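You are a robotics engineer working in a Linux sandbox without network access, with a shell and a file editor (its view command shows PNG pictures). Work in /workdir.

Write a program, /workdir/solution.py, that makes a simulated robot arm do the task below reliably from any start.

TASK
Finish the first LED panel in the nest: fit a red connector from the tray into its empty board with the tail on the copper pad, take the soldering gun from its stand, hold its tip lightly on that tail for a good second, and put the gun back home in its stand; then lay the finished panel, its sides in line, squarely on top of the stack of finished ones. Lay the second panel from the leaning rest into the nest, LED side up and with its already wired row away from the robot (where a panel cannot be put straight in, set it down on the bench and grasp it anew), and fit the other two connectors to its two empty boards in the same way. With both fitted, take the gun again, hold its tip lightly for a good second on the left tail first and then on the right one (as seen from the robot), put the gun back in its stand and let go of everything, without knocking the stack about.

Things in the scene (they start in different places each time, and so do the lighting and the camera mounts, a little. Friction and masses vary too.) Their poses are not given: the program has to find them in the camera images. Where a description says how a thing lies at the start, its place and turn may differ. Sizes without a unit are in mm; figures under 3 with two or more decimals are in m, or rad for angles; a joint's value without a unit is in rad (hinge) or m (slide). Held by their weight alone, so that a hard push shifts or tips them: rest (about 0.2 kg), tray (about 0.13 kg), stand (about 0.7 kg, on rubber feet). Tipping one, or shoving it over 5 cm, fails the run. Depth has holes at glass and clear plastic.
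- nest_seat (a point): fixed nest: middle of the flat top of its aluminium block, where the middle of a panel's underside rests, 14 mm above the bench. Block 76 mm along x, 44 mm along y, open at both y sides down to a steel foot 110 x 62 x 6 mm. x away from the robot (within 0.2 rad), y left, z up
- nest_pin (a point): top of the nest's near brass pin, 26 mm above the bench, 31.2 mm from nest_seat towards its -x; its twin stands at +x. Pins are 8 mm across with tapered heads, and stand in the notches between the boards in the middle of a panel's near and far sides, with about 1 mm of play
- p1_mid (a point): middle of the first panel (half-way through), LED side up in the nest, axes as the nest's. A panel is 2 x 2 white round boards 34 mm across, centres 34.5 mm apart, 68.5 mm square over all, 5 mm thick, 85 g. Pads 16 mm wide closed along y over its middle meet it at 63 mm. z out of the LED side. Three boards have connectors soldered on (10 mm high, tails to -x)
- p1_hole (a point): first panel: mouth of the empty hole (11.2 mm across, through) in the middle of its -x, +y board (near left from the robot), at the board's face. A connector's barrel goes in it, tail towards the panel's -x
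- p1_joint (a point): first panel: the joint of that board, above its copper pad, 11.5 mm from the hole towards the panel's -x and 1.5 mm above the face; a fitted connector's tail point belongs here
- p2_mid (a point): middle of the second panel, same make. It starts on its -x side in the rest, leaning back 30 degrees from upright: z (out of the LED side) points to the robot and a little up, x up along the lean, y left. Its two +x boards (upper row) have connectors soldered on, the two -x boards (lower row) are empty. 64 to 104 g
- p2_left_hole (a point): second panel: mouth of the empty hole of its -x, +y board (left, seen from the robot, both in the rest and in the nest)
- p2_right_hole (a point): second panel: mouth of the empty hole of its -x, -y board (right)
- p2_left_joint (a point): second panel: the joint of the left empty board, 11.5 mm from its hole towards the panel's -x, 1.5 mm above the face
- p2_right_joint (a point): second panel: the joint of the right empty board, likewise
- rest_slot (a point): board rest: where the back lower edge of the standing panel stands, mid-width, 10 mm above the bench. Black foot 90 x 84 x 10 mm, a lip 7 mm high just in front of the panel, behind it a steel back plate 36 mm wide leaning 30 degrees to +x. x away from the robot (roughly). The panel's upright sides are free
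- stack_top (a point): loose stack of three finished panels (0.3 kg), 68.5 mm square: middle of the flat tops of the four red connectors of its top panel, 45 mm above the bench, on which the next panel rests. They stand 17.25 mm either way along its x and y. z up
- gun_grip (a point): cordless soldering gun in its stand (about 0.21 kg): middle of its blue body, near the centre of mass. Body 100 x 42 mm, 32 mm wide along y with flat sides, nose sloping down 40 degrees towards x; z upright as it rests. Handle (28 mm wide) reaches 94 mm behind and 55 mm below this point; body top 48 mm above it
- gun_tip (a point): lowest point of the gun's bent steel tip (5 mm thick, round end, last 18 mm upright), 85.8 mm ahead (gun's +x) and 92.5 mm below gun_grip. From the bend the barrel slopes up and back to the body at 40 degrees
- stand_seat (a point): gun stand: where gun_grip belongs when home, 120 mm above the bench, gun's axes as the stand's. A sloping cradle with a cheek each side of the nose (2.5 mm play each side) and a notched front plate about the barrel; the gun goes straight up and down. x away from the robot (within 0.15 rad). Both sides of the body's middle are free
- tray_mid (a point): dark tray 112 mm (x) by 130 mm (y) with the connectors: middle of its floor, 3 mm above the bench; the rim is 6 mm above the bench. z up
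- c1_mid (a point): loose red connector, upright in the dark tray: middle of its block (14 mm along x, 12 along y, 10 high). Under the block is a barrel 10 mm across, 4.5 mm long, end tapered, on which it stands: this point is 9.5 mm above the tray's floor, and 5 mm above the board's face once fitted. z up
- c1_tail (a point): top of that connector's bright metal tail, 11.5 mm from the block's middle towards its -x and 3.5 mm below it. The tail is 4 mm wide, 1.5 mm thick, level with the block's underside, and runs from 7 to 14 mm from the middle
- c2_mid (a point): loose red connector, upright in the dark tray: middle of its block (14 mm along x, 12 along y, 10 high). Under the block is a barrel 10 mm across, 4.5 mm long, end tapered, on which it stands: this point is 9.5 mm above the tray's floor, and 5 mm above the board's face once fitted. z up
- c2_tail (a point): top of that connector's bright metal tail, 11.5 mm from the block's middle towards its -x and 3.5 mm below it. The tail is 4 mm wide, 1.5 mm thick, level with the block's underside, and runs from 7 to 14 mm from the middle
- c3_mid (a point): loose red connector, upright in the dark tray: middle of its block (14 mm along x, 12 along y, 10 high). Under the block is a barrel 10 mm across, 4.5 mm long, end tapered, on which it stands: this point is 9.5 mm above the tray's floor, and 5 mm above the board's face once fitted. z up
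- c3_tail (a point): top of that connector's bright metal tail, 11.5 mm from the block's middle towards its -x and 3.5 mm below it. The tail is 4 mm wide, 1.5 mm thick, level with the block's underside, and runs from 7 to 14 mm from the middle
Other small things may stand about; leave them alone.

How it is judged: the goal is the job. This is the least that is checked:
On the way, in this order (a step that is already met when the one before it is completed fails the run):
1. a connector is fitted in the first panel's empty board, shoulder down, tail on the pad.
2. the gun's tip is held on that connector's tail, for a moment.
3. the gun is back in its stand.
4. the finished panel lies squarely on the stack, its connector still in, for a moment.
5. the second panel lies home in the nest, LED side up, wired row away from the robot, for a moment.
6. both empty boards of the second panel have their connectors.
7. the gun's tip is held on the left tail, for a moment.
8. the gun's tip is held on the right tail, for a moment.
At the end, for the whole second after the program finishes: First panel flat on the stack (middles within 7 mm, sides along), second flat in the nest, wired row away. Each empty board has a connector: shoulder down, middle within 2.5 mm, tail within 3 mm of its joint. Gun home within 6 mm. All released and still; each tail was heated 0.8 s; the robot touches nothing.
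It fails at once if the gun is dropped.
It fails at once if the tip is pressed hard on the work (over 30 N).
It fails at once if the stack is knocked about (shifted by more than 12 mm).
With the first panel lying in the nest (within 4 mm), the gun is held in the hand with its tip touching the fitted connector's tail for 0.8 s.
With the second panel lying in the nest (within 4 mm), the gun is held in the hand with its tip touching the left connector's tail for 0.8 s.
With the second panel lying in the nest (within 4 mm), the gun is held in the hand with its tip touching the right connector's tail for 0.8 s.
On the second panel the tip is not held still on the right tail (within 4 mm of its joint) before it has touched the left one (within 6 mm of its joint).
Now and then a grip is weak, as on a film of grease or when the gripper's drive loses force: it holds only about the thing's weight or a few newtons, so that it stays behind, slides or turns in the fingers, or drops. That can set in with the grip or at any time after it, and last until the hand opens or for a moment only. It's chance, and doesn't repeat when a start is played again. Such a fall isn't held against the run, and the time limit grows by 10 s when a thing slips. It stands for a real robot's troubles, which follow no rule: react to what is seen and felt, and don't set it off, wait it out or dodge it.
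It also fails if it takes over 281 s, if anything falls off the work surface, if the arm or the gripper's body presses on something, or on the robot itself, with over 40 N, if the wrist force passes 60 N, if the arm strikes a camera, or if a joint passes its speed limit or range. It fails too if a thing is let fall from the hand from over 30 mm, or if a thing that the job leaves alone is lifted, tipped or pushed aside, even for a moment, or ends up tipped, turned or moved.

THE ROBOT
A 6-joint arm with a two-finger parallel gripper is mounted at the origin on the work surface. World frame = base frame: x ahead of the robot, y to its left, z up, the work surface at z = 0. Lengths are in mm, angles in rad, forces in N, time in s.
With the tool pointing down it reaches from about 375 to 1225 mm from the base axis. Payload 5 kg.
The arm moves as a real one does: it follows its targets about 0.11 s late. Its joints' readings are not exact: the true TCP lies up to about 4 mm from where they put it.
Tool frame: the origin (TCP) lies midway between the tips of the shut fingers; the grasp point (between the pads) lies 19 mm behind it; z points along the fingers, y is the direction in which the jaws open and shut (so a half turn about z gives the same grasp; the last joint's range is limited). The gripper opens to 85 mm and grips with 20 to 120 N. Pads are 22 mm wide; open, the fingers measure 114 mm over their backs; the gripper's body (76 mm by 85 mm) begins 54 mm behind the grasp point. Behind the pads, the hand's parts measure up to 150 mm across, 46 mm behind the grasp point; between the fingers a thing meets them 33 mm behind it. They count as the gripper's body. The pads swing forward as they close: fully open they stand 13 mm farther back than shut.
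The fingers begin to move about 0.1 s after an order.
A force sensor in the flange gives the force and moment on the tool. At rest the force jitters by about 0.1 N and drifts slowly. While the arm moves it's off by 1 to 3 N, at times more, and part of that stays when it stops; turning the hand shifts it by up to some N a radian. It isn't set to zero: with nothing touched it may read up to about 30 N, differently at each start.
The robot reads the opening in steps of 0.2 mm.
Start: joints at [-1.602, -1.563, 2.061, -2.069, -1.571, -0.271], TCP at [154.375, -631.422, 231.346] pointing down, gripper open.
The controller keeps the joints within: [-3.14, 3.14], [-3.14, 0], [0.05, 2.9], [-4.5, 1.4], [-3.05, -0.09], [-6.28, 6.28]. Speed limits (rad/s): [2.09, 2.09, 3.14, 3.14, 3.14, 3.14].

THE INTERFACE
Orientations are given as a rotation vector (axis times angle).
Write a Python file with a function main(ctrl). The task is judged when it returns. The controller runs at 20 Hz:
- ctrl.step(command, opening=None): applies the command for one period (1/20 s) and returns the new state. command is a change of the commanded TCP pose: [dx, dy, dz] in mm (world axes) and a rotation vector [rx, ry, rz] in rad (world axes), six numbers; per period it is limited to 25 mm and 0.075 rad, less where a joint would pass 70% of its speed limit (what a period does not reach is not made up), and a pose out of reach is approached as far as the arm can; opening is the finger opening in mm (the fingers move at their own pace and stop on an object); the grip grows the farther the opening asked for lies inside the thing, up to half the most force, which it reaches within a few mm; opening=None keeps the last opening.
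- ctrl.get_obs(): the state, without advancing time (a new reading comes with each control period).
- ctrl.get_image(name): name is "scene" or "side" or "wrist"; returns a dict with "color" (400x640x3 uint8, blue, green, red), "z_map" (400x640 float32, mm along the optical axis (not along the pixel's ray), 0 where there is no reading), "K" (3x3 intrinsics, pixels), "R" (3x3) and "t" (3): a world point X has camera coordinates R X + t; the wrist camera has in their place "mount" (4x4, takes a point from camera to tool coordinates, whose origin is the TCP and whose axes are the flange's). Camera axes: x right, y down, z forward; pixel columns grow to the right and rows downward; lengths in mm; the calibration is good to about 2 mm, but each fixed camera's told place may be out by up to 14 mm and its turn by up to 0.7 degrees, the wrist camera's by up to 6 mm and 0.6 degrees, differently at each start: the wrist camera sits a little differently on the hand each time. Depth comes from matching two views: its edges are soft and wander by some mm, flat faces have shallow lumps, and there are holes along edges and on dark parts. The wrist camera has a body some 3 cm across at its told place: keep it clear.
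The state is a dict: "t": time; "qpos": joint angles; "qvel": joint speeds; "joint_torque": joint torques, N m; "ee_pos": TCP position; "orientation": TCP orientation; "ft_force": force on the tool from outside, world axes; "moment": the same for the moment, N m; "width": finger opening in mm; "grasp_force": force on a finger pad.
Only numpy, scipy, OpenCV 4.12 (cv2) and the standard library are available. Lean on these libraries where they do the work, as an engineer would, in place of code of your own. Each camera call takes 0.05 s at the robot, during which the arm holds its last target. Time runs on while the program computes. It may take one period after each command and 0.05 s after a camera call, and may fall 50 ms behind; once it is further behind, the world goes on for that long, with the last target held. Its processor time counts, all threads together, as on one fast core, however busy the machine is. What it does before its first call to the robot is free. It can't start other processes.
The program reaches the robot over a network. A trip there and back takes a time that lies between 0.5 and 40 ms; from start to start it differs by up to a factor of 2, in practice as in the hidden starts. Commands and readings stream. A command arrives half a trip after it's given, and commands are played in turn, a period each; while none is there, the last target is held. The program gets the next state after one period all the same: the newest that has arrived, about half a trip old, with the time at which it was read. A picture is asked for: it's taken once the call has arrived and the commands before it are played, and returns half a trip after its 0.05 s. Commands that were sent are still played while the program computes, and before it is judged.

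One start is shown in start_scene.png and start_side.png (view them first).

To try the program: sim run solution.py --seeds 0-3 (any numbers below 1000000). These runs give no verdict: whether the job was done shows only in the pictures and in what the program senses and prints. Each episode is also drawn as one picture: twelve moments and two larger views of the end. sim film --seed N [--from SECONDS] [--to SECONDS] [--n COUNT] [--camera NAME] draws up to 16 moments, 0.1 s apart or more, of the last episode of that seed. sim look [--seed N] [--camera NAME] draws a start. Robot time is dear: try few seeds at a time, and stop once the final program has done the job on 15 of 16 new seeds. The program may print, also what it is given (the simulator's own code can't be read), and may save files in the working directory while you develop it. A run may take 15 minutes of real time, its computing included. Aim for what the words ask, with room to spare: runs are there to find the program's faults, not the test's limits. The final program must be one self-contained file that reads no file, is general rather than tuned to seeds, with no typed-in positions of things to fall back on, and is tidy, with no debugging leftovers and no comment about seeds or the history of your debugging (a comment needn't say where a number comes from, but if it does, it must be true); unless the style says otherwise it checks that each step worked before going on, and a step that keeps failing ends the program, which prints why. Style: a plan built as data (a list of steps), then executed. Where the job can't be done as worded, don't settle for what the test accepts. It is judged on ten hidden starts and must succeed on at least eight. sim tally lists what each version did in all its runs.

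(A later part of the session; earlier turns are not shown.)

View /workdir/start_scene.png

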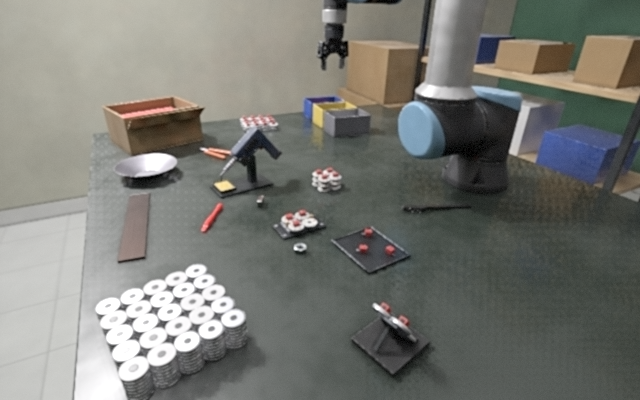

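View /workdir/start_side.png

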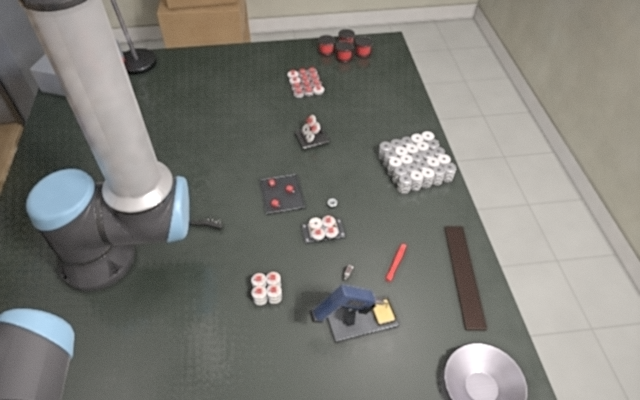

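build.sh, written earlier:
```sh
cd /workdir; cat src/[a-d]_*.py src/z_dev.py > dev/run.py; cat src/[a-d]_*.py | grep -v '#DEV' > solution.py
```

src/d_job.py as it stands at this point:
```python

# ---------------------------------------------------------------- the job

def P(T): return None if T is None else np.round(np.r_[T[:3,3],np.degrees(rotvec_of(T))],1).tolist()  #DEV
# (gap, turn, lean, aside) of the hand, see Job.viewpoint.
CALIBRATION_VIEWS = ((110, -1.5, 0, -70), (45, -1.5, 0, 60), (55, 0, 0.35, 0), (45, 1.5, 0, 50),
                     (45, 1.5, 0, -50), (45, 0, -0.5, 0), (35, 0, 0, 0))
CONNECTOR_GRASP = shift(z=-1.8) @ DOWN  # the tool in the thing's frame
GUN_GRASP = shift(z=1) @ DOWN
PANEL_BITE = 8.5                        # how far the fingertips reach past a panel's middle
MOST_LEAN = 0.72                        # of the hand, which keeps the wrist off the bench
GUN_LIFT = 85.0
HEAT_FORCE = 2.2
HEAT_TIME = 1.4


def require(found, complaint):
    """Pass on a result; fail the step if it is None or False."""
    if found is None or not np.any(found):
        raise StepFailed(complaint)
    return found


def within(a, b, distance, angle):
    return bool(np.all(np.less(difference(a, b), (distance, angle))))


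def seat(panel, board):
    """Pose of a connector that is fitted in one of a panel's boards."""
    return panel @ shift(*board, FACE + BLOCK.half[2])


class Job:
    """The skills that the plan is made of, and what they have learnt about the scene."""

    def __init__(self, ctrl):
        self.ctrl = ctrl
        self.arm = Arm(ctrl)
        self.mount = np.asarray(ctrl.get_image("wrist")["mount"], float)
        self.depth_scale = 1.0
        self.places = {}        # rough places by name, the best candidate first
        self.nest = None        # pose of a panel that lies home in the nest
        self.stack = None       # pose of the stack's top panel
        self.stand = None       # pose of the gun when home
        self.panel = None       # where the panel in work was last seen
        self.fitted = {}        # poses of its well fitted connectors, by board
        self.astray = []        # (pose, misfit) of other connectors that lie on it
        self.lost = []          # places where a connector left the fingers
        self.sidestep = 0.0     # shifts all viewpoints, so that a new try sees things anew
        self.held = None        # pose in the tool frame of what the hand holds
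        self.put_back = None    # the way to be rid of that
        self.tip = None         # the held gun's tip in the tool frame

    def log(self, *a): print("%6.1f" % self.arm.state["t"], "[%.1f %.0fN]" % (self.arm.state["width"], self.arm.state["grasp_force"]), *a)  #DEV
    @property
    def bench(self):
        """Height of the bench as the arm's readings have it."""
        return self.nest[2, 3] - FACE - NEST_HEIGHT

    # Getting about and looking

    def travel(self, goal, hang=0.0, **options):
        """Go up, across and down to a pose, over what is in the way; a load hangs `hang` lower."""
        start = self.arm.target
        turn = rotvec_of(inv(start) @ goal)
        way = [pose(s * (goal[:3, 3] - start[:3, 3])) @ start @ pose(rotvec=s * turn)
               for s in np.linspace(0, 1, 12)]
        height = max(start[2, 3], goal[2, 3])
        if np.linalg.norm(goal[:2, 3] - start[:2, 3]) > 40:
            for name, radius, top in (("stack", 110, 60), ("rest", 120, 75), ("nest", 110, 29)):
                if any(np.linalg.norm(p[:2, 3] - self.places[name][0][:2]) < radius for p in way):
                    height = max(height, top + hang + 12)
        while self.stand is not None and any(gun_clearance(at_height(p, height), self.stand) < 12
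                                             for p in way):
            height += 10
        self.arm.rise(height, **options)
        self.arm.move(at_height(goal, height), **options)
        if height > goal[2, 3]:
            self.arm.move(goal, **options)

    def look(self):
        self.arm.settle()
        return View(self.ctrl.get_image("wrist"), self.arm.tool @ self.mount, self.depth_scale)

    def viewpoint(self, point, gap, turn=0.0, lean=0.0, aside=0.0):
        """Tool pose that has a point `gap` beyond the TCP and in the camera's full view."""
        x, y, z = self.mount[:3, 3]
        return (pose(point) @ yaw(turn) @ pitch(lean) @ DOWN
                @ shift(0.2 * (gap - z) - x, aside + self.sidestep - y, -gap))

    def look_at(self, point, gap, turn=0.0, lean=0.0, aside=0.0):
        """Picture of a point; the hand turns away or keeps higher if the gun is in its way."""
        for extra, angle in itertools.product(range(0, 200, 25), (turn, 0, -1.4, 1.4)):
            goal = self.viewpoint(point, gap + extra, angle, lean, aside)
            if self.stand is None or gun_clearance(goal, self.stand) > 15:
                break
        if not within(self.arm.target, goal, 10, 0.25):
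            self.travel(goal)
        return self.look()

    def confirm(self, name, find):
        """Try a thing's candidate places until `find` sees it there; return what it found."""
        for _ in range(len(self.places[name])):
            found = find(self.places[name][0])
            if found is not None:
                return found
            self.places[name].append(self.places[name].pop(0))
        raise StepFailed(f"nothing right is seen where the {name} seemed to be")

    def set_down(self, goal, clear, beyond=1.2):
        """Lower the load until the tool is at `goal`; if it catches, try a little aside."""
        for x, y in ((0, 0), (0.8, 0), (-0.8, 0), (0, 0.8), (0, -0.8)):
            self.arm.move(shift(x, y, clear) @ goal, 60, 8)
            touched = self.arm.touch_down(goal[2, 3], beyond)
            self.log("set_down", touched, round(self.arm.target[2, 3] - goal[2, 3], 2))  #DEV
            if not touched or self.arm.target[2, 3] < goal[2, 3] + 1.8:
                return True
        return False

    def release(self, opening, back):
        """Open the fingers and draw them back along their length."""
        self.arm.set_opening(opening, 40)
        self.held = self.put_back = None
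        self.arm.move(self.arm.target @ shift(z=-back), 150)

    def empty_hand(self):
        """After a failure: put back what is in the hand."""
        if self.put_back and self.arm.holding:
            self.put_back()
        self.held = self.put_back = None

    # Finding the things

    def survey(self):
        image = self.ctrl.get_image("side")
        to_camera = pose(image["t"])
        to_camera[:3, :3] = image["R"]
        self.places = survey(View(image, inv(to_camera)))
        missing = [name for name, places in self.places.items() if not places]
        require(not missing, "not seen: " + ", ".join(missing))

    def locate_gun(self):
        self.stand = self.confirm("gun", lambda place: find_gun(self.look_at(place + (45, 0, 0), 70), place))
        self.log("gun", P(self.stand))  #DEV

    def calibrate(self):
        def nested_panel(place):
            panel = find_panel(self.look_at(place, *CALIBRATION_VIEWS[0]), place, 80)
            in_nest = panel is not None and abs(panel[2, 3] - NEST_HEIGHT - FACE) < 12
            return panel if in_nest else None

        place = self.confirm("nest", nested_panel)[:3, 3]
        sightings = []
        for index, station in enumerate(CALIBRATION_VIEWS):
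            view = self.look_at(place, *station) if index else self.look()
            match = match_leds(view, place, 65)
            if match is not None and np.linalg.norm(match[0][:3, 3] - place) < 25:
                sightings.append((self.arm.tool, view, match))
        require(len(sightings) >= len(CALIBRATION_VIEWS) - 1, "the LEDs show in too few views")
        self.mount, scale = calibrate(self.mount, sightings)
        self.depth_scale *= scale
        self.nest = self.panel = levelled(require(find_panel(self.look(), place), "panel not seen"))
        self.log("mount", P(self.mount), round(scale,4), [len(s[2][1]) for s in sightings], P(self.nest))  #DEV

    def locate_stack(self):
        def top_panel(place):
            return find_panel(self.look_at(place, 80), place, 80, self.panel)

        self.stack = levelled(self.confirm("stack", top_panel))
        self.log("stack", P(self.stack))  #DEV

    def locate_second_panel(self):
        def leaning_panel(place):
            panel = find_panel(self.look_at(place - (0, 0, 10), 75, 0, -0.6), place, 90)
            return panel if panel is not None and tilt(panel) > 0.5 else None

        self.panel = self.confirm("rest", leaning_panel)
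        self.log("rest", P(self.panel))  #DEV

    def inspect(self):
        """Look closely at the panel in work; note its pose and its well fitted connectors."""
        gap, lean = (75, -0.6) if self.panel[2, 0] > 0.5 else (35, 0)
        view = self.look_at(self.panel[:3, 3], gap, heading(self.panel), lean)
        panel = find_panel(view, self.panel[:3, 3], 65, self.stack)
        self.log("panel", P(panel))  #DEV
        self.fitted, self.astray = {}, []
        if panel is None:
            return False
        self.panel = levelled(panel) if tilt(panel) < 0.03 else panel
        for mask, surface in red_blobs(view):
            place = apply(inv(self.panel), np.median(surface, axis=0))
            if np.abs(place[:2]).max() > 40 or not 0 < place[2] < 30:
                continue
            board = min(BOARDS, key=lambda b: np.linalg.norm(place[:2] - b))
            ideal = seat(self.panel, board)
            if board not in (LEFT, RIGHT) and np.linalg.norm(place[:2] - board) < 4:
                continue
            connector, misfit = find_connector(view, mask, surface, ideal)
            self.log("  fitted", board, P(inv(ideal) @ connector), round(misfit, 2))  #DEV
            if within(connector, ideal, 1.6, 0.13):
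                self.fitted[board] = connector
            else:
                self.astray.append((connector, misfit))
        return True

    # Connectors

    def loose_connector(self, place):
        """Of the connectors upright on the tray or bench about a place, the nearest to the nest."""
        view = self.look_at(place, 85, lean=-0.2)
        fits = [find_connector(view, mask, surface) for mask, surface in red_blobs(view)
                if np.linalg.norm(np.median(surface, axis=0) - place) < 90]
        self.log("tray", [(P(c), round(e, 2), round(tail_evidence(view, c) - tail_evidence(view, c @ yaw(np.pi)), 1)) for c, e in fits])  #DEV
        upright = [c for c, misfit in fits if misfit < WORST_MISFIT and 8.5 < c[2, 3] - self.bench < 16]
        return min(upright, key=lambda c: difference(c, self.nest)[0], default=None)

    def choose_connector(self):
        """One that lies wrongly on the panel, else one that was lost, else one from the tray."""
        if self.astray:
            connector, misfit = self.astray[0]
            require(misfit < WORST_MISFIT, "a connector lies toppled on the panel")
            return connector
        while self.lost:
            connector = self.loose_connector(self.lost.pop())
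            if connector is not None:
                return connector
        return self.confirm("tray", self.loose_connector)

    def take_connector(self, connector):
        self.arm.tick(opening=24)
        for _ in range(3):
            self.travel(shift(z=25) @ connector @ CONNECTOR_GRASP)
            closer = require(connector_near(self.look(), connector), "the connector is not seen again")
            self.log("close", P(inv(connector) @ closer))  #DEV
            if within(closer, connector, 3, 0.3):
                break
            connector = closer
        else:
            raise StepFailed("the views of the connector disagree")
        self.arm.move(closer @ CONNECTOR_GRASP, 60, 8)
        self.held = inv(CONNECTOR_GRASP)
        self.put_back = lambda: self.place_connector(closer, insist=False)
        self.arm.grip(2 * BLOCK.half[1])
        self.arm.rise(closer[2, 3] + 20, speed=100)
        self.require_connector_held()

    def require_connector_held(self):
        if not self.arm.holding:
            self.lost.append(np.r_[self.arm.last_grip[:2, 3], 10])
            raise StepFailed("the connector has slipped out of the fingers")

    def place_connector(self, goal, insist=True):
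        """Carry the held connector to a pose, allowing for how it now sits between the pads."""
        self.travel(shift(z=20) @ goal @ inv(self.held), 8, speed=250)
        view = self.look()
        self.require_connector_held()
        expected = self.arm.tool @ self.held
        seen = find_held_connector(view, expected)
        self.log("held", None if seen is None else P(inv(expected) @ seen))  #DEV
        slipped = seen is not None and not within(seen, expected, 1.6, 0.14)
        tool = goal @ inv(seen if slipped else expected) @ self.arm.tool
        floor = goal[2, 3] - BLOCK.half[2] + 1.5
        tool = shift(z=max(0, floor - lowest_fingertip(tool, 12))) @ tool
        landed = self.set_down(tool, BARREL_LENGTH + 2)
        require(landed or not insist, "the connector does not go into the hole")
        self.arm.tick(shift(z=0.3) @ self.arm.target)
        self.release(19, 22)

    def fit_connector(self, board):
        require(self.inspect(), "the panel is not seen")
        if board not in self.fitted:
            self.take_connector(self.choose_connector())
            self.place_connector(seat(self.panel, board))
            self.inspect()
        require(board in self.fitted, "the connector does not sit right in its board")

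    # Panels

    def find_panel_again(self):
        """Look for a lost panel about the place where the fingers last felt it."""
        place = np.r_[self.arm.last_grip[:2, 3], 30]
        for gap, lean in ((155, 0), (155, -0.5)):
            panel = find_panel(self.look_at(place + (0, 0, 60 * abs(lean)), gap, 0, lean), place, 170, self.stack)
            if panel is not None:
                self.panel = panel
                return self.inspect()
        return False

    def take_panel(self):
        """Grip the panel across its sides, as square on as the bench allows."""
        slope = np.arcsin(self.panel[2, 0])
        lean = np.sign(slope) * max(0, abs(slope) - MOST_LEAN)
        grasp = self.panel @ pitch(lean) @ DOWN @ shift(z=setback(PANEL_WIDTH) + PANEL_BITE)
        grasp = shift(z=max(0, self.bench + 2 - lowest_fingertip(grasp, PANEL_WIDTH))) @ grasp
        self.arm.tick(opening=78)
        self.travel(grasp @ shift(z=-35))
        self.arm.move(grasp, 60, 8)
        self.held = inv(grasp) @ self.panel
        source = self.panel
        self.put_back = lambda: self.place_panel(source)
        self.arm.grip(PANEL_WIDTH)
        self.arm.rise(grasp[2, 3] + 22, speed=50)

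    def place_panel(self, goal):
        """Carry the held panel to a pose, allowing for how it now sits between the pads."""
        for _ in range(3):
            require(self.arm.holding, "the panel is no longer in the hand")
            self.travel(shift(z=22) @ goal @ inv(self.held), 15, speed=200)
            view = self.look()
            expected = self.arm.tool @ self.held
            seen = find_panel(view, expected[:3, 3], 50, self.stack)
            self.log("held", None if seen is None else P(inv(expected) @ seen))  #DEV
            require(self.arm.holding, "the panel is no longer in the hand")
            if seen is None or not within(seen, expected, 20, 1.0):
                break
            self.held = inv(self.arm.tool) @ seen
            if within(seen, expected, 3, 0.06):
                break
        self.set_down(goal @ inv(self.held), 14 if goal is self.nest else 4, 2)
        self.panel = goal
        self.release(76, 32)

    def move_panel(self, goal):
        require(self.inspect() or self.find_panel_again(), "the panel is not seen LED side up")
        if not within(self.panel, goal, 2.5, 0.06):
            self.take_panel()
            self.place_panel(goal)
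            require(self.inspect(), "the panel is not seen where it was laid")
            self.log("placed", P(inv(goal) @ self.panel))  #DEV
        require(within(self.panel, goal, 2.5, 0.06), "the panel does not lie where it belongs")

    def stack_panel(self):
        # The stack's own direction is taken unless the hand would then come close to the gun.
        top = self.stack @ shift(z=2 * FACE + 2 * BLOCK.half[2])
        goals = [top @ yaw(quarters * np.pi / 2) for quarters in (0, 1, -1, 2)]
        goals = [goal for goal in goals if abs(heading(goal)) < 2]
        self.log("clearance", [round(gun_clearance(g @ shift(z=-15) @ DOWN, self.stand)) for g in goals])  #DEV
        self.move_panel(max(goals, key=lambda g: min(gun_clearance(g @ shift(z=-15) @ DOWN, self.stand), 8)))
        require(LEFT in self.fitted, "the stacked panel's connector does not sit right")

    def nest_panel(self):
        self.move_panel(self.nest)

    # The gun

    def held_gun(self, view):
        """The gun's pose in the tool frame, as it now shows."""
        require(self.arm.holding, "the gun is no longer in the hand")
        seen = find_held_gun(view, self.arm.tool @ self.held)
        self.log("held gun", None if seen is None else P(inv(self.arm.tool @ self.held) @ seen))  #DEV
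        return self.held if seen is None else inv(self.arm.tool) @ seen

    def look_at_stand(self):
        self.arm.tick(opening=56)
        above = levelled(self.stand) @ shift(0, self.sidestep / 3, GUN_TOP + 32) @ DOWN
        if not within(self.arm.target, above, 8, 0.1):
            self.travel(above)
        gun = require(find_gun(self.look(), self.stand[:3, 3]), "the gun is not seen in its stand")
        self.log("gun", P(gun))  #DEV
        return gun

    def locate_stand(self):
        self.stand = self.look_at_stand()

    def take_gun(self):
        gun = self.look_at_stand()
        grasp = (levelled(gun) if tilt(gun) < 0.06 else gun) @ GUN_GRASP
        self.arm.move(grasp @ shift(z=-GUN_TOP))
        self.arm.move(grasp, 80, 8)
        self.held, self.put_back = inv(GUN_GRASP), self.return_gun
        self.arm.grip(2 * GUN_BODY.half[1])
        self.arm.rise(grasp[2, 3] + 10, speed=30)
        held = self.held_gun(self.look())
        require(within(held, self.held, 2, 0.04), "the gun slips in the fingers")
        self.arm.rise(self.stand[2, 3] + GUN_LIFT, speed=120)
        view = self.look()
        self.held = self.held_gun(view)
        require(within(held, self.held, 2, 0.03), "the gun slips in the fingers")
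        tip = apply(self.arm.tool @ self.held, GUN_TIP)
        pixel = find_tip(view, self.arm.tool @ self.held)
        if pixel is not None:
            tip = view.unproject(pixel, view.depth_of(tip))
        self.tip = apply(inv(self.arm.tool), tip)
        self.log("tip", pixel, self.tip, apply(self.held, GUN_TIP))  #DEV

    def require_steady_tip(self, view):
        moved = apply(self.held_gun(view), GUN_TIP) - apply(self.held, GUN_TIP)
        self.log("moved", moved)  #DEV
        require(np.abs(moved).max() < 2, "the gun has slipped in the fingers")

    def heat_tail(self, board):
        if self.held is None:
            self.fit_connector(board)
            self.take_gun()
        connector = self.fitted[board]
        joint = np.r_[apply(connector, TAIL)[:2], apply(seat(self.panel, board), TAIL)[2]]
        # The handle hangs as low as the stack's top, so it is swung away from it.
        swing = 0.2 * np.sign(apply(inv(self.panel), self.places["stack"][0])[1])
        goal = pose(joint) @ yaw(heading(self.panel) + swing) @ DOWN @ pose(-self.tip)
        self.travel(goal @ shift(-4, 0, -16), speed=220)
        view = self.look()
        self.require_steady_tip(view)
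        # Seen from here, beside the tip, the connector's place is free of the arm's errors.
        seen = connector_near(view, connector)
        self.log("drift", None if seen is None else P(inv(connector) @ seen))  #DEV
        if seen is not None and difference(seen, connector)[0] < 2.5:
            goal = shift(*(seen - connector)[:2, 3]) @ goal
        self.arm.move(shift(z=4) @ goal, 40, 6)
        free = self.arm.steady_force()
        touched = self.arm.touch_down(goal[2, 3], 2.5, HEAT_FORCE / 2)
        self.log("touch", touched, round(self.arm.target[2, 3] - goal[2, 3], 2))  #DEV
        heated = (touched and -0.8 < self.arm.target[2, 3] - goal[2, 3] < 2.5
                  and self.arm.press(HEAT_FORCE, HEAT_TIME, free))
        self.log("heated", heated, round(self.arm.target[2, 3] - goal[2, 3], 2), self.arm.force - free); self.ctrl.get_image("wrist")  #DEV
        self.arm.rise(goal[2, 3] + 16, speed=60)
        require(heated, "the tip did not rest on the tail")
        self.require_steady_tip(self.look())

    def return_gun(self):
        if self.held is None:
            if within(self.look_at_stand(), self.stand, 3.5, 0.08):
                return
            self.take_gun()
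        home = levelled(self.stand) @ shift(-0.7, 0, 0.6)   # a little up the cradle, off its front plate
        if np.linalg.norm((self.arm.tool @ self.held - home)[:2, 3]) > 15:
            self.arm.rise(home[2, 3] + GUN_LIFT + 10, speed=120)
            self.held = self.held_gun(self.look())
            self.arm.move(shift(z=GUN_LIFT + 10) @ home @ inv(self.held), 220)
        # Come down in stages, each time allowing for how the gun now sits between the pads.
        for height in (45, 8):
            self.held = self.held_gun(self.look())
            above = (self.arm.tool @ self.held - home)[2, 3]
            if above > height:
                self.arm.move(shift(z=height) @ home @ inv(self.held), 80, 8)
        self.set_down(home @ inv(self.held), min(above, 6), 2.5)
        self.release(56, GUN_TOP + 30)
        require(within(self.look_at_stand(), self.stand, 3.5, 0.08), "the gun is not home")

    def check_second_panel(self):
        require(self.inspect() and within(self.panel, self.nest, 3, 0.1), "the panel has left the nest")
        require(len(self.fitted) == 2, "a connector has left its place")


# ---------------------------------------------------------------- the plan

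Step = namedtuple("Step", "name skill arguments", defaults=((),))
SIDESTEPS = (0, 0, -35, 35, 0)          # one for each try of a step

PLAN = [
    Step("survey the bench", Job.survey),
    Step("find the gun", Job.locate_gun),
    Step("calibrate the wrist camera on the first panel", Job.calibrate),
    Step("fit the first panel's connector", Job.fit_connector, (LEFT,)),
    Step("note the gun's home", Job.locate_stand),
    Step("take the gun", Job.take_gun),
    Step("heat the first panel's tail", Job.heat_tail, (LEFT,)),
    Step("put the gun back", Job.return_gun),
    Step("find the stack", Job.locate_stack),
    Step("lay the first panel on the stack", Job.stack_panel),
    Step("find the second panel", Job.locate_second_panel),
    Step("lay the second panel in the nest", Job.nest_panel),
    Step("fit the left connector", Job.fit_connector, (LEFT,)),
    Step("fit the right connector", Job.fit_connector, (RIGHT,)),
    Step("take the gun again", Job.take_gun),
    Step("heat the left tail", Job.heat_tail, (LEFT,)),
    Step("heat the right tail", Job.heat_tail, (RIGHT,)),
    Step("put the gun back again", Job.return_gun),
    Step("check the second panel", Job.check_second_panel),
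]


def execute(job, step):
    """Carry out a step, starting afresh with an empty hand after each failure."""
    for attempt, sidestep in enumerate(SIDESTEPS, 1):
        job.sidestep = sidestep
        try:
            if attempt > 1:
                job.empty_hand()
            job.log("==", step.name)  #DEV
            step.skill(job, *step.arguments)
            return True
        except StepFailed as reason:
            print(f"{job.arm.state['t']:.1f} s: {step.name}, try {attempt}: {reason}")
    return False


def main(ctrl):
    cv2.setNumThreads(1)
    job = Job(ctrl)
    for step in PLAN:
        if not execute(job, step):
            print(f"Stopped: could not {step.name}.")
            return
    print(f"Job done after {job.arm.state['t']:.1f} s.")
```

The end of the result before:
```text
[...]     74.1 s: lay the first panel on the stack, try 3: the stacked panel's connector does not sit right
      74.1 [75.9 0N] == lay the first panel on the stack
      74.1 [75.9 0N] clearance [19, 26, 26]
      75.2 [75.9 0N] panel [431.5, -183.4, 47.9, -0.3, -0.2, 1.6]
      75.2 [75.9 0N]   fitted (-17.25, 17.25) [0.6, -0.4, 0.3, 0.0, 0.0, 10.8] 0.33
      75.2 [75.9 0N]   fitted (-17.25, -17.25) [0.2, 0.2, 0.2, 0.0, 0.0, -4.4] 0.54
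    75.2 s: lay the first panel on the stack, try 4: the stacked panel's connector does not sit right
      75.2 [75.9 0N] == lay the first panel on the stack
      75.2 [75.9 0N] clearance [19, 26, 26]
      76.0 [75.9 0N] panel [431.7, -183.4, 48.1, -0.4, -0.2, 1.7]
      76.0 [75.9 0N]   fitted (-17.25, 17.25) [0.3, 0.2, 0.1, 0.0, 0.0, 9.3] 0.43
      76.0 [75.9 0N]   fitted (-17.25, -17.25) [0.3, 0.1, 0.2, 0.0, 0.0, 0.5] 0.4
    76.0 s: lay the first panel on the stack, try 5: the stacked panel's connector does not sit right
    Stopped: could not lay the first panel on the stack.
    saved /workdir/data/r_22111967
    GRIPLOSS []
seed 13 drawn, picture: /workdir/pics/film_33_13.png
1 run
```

```bash
cd /workdir; python3 - <<'E'
exec(open('dev/ed.py').read())
sub('src/d_job.py',
('''        require(LEFT in self.fitted, "the stacked panel's connector does not sit right")\n''',''),
('''    Step("find the second panel"''','''    Step("see that its connector is still in", Job.fit_connector, (LEFT, False)),
    Step("find the second panel"'''),
("def fit_connector(self, board):\n",'def fit_connector(self, board, from_tray=True):\n        """Make sure that a board of the panel in work has a well fitted connector."""\n'),
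("self.choose_connector())","self.choose_connector(from_tray))"),("def choose_connector(self):","def choose_connector(self, from_tray):"),
('''        return self.confirm("tray"''','''        require(from_tray, "the connector that was fitted is not seen upright anywhere")
        return self.confirm("tray"'''),
("            self.fit_connector(board)\n","            self.fit_connector(board, from_tray=False)\n"),
("Of the connectors upright on the tray or bench about a place, the nearest to the nest.","Of the connectors upright on the tray or the bench, the nearest to a place."),
("key=lambda c: difference(c, self.nest)[0]","key=lambda c: np.linalg.norm(c[:3, 3] - place)"),
('''                self.panel = panel
                return self.inspect()''','''                self.panel = panel
                self.lost.append(panel[:3, 3])      # its loose connector may have jumped out
                return self.inspect()'''),
("places where a connector left the fingers","places where a connector may have fallen"),
('''        start = self.arm.target
        turn = rotvec_of(inv(start)''','''        require(self.stand is None or gun_clearance(goal, self.stand) > 0, "the gun is in the way")
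        start = self.arm.target
        turn = rotvec_of(inv(start)'''),
)
E
sh build.sh
cat dev/run.py dev/inj_common.py - > dev/injA.py <<'E'
first=[1]
_fc=Job.nest_panel
def np_(self):
    _fc(self); inject('place_connector',[drop(lambda s,g: at_height(shift(-95,30)@g,s.bench+11),24)])
PLAN[:]=[s._replace(skill=np_) if s.skill is _fc else s for s in PLAN]
inject('place_panel',[drop(lambda s,g: at_height(shift(-125,-20)@s.nest@yaw(.6),20),80), None, drop(lambda s,g: g@shift(5,6,16)@yaw(.1),80)])
E
cat dev/run.py dev/inj_common.py - > dev/injB.py <<'E'
PLAN[:] = [s for s in PLAN if 'connector' not in s.name]
inject('place_panel',[None, drop(None,80), drop(lambda s,g: g@shift(0,38,16),80)])
E
(sim run dev/injA.py --seeds 6 > logs/iA.txt &  sim run dev/injB.py --seeds 13 > logs/iB.txt; wait); cut -c1-170 logs/iA.txt logs/iB.txt | grep -v -E "clearance|fitted \(-17.25, -17|==" | awk '!($1+0>0 && $1+0<35)'
```

```text
seed 6: ran (78.4 s, 0.89 s of it while the program computed)
  peaks (forces smoothed over 0.04 s; joint_speed as a share of its limit): {'wrist_N': 18.1, 'joint_speed': 0.54}
  printed:
      35.9 [19.1 0N] panel [563.3, -62.1, 16.9, -0.3, -0.3, -3.0]
      35.9 [19.1 0N]   fitted (-17.25, 17.25) [0.2, -0.0, 0.3, 0.0, 0.0, -1.0] 0.45
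      39.6 [60.4 57N] INJECT
    43.7 s: lay the first panel on the stack, try 1: the panel is no longer in the hand
      46.0 [79.9 0N] panel None
      50.2 [79.9 0N] panel [436.5, -81.9, 2.7, -0.3, -0.0, 33.1]
      50.2 [79.9 0N]   fitted (-17.25, 17.25) [5.7, -3.0, 2.1, 0.0, 0.0, 35.3] 0.8
      57.4 [58.8 46N] held [0.3, 0.0, -1.9, -0.3, -0.3, 0.3]
      60.1 [58.8 47N] set_down True 0.01
      62.4 [75.9 0N] panel [435.9, -192.8, 47.9, -0.3, -0.1, -2.2]
      62.4 [75.9 0N]   fitted (-17.25, 17.25) [5.6, -2.8, 2.2, 0.0, 0.0, 34.0] 0.76
      62.4 [75.9 0N] placed [-0.5, -0.2, -0.1, 0.0, 0.0, -0.2]
      62.6 [75.9 0N] panel [435.9, -192.9, 48.0, -0.3, -0.1, -2.2]
      62.6 [75.9 0N]   fitted (-17.25, 17.25) [5.6, -2.8, 2.1, 0.0, 0.0, 34.5] 0.77
          misfit 1.106151717681577
    64.2 s: see that its connector is still in, try 1: the connector is not seen again
      65.7 [24.0 0N] panel [435.9, -192.8, 47.9, -0.4, -0.1, -2.2]
      65.7 [24.0 0N]   fitted (-17.25, 17.25) [5.4, -2.5, 2.3, 0.0, 0.0, 34.5] 0.7
          misfit 1.0658862229983666
    67.3 s: see that its connector is still in, try 2: the connector is not seen again
      68.9 [24.0 0N] panel [436.0, -192.8, 48.2, -0.4, -0.1, -2.2]
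      68.9 [24.0 0N]   fitted (-17.25, 17.25) [6.1, -3.3, 2.1, 0.0, 0.0, 35.0] 0.79
          misfit 1.069427167940442
    70.5 s: see that its connector is still in, try 3: the connector is not seen again
      72.1 [24.0 0N] panel [435.8, -192.8, 47.8, -0.3, -0.2, -2.2]
      72.1 [24.0 0N]   fitted (-17.25, 17.25) [6.1, -3.6, 2.4, 0.0, 0.0, 37.1] 0.67
          misfit 1.0960415314754521
    73.8 s: see that its connector is still in, try 4: the connector is not seen again
      75.4 [24.0 0N] panel [435.9, -192.8, 47.9, -0.4, -0.1, -2.2]
      75.4 [24.0 0N]   fitted (-17.25, 17.25) [5.3, -2.5, 2.2, 0.0, 0.0, 34.7] 0.68
          misfit 1.0198983174622491
    76.9 s: see that its connector is still in, try 5: the connector is not seen again
    Stopped: could not see that its connector is still in.
    saved /workdir/data/r_22136543
    GRIPLOSS []
seed 6 drawn, picture: /workdir/pics/film_34_6.png
seed 13: ran (67.0 s)
  peaks (forces smoothed over 0.04 s; joint_speed as a share of its limit): {'wrist_N': 48.03, 'joint_speed': 0.53}
  printed:
      36.9 [75.9 0N] rest [560.7, 338.3, 41.3, 3.7, -58.0, 7.1]
      37.9 [75.9 0N] panel [560.8, 338.1, 41.1, 3.7, -58.1, 7.1]
      42.1 [61.3 63N] INJECT
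    43.6 s: lay the second panel in the nest, try 1: the panel is no longer in the hand
      45.0 [79.9 0N] panel [562.7, 338.5, 41.3, 3.5, -58.0, 6.7]
      49.1 [61.3 63N] INJECT
    53.8 s: lay the second panel in the nest, try 2: the panel is no longer in the hand
      56.2 [79.9 0N] panel None
      60.3 [79.9 0N] panel [580.1, 70.0, 11.5, -14.5, 0.5, -5.9]
    64.5 s: lay the second panel in the nest, try 3: the hand met something on its way
    65.1 s: lay the second panel in the nest, try 4: the hand met something on its way
    65.7 s: lay the second panel in the nest, try 5: the hand met something on its way
    Stopped: could not lay the second panel in the nest.
    saved /workdir/data/r_22133570
    GRIPLOSS [(63.8, 10.2)]
seed 13 drawn, picture: /workdir/pics/film_35_13.png
```

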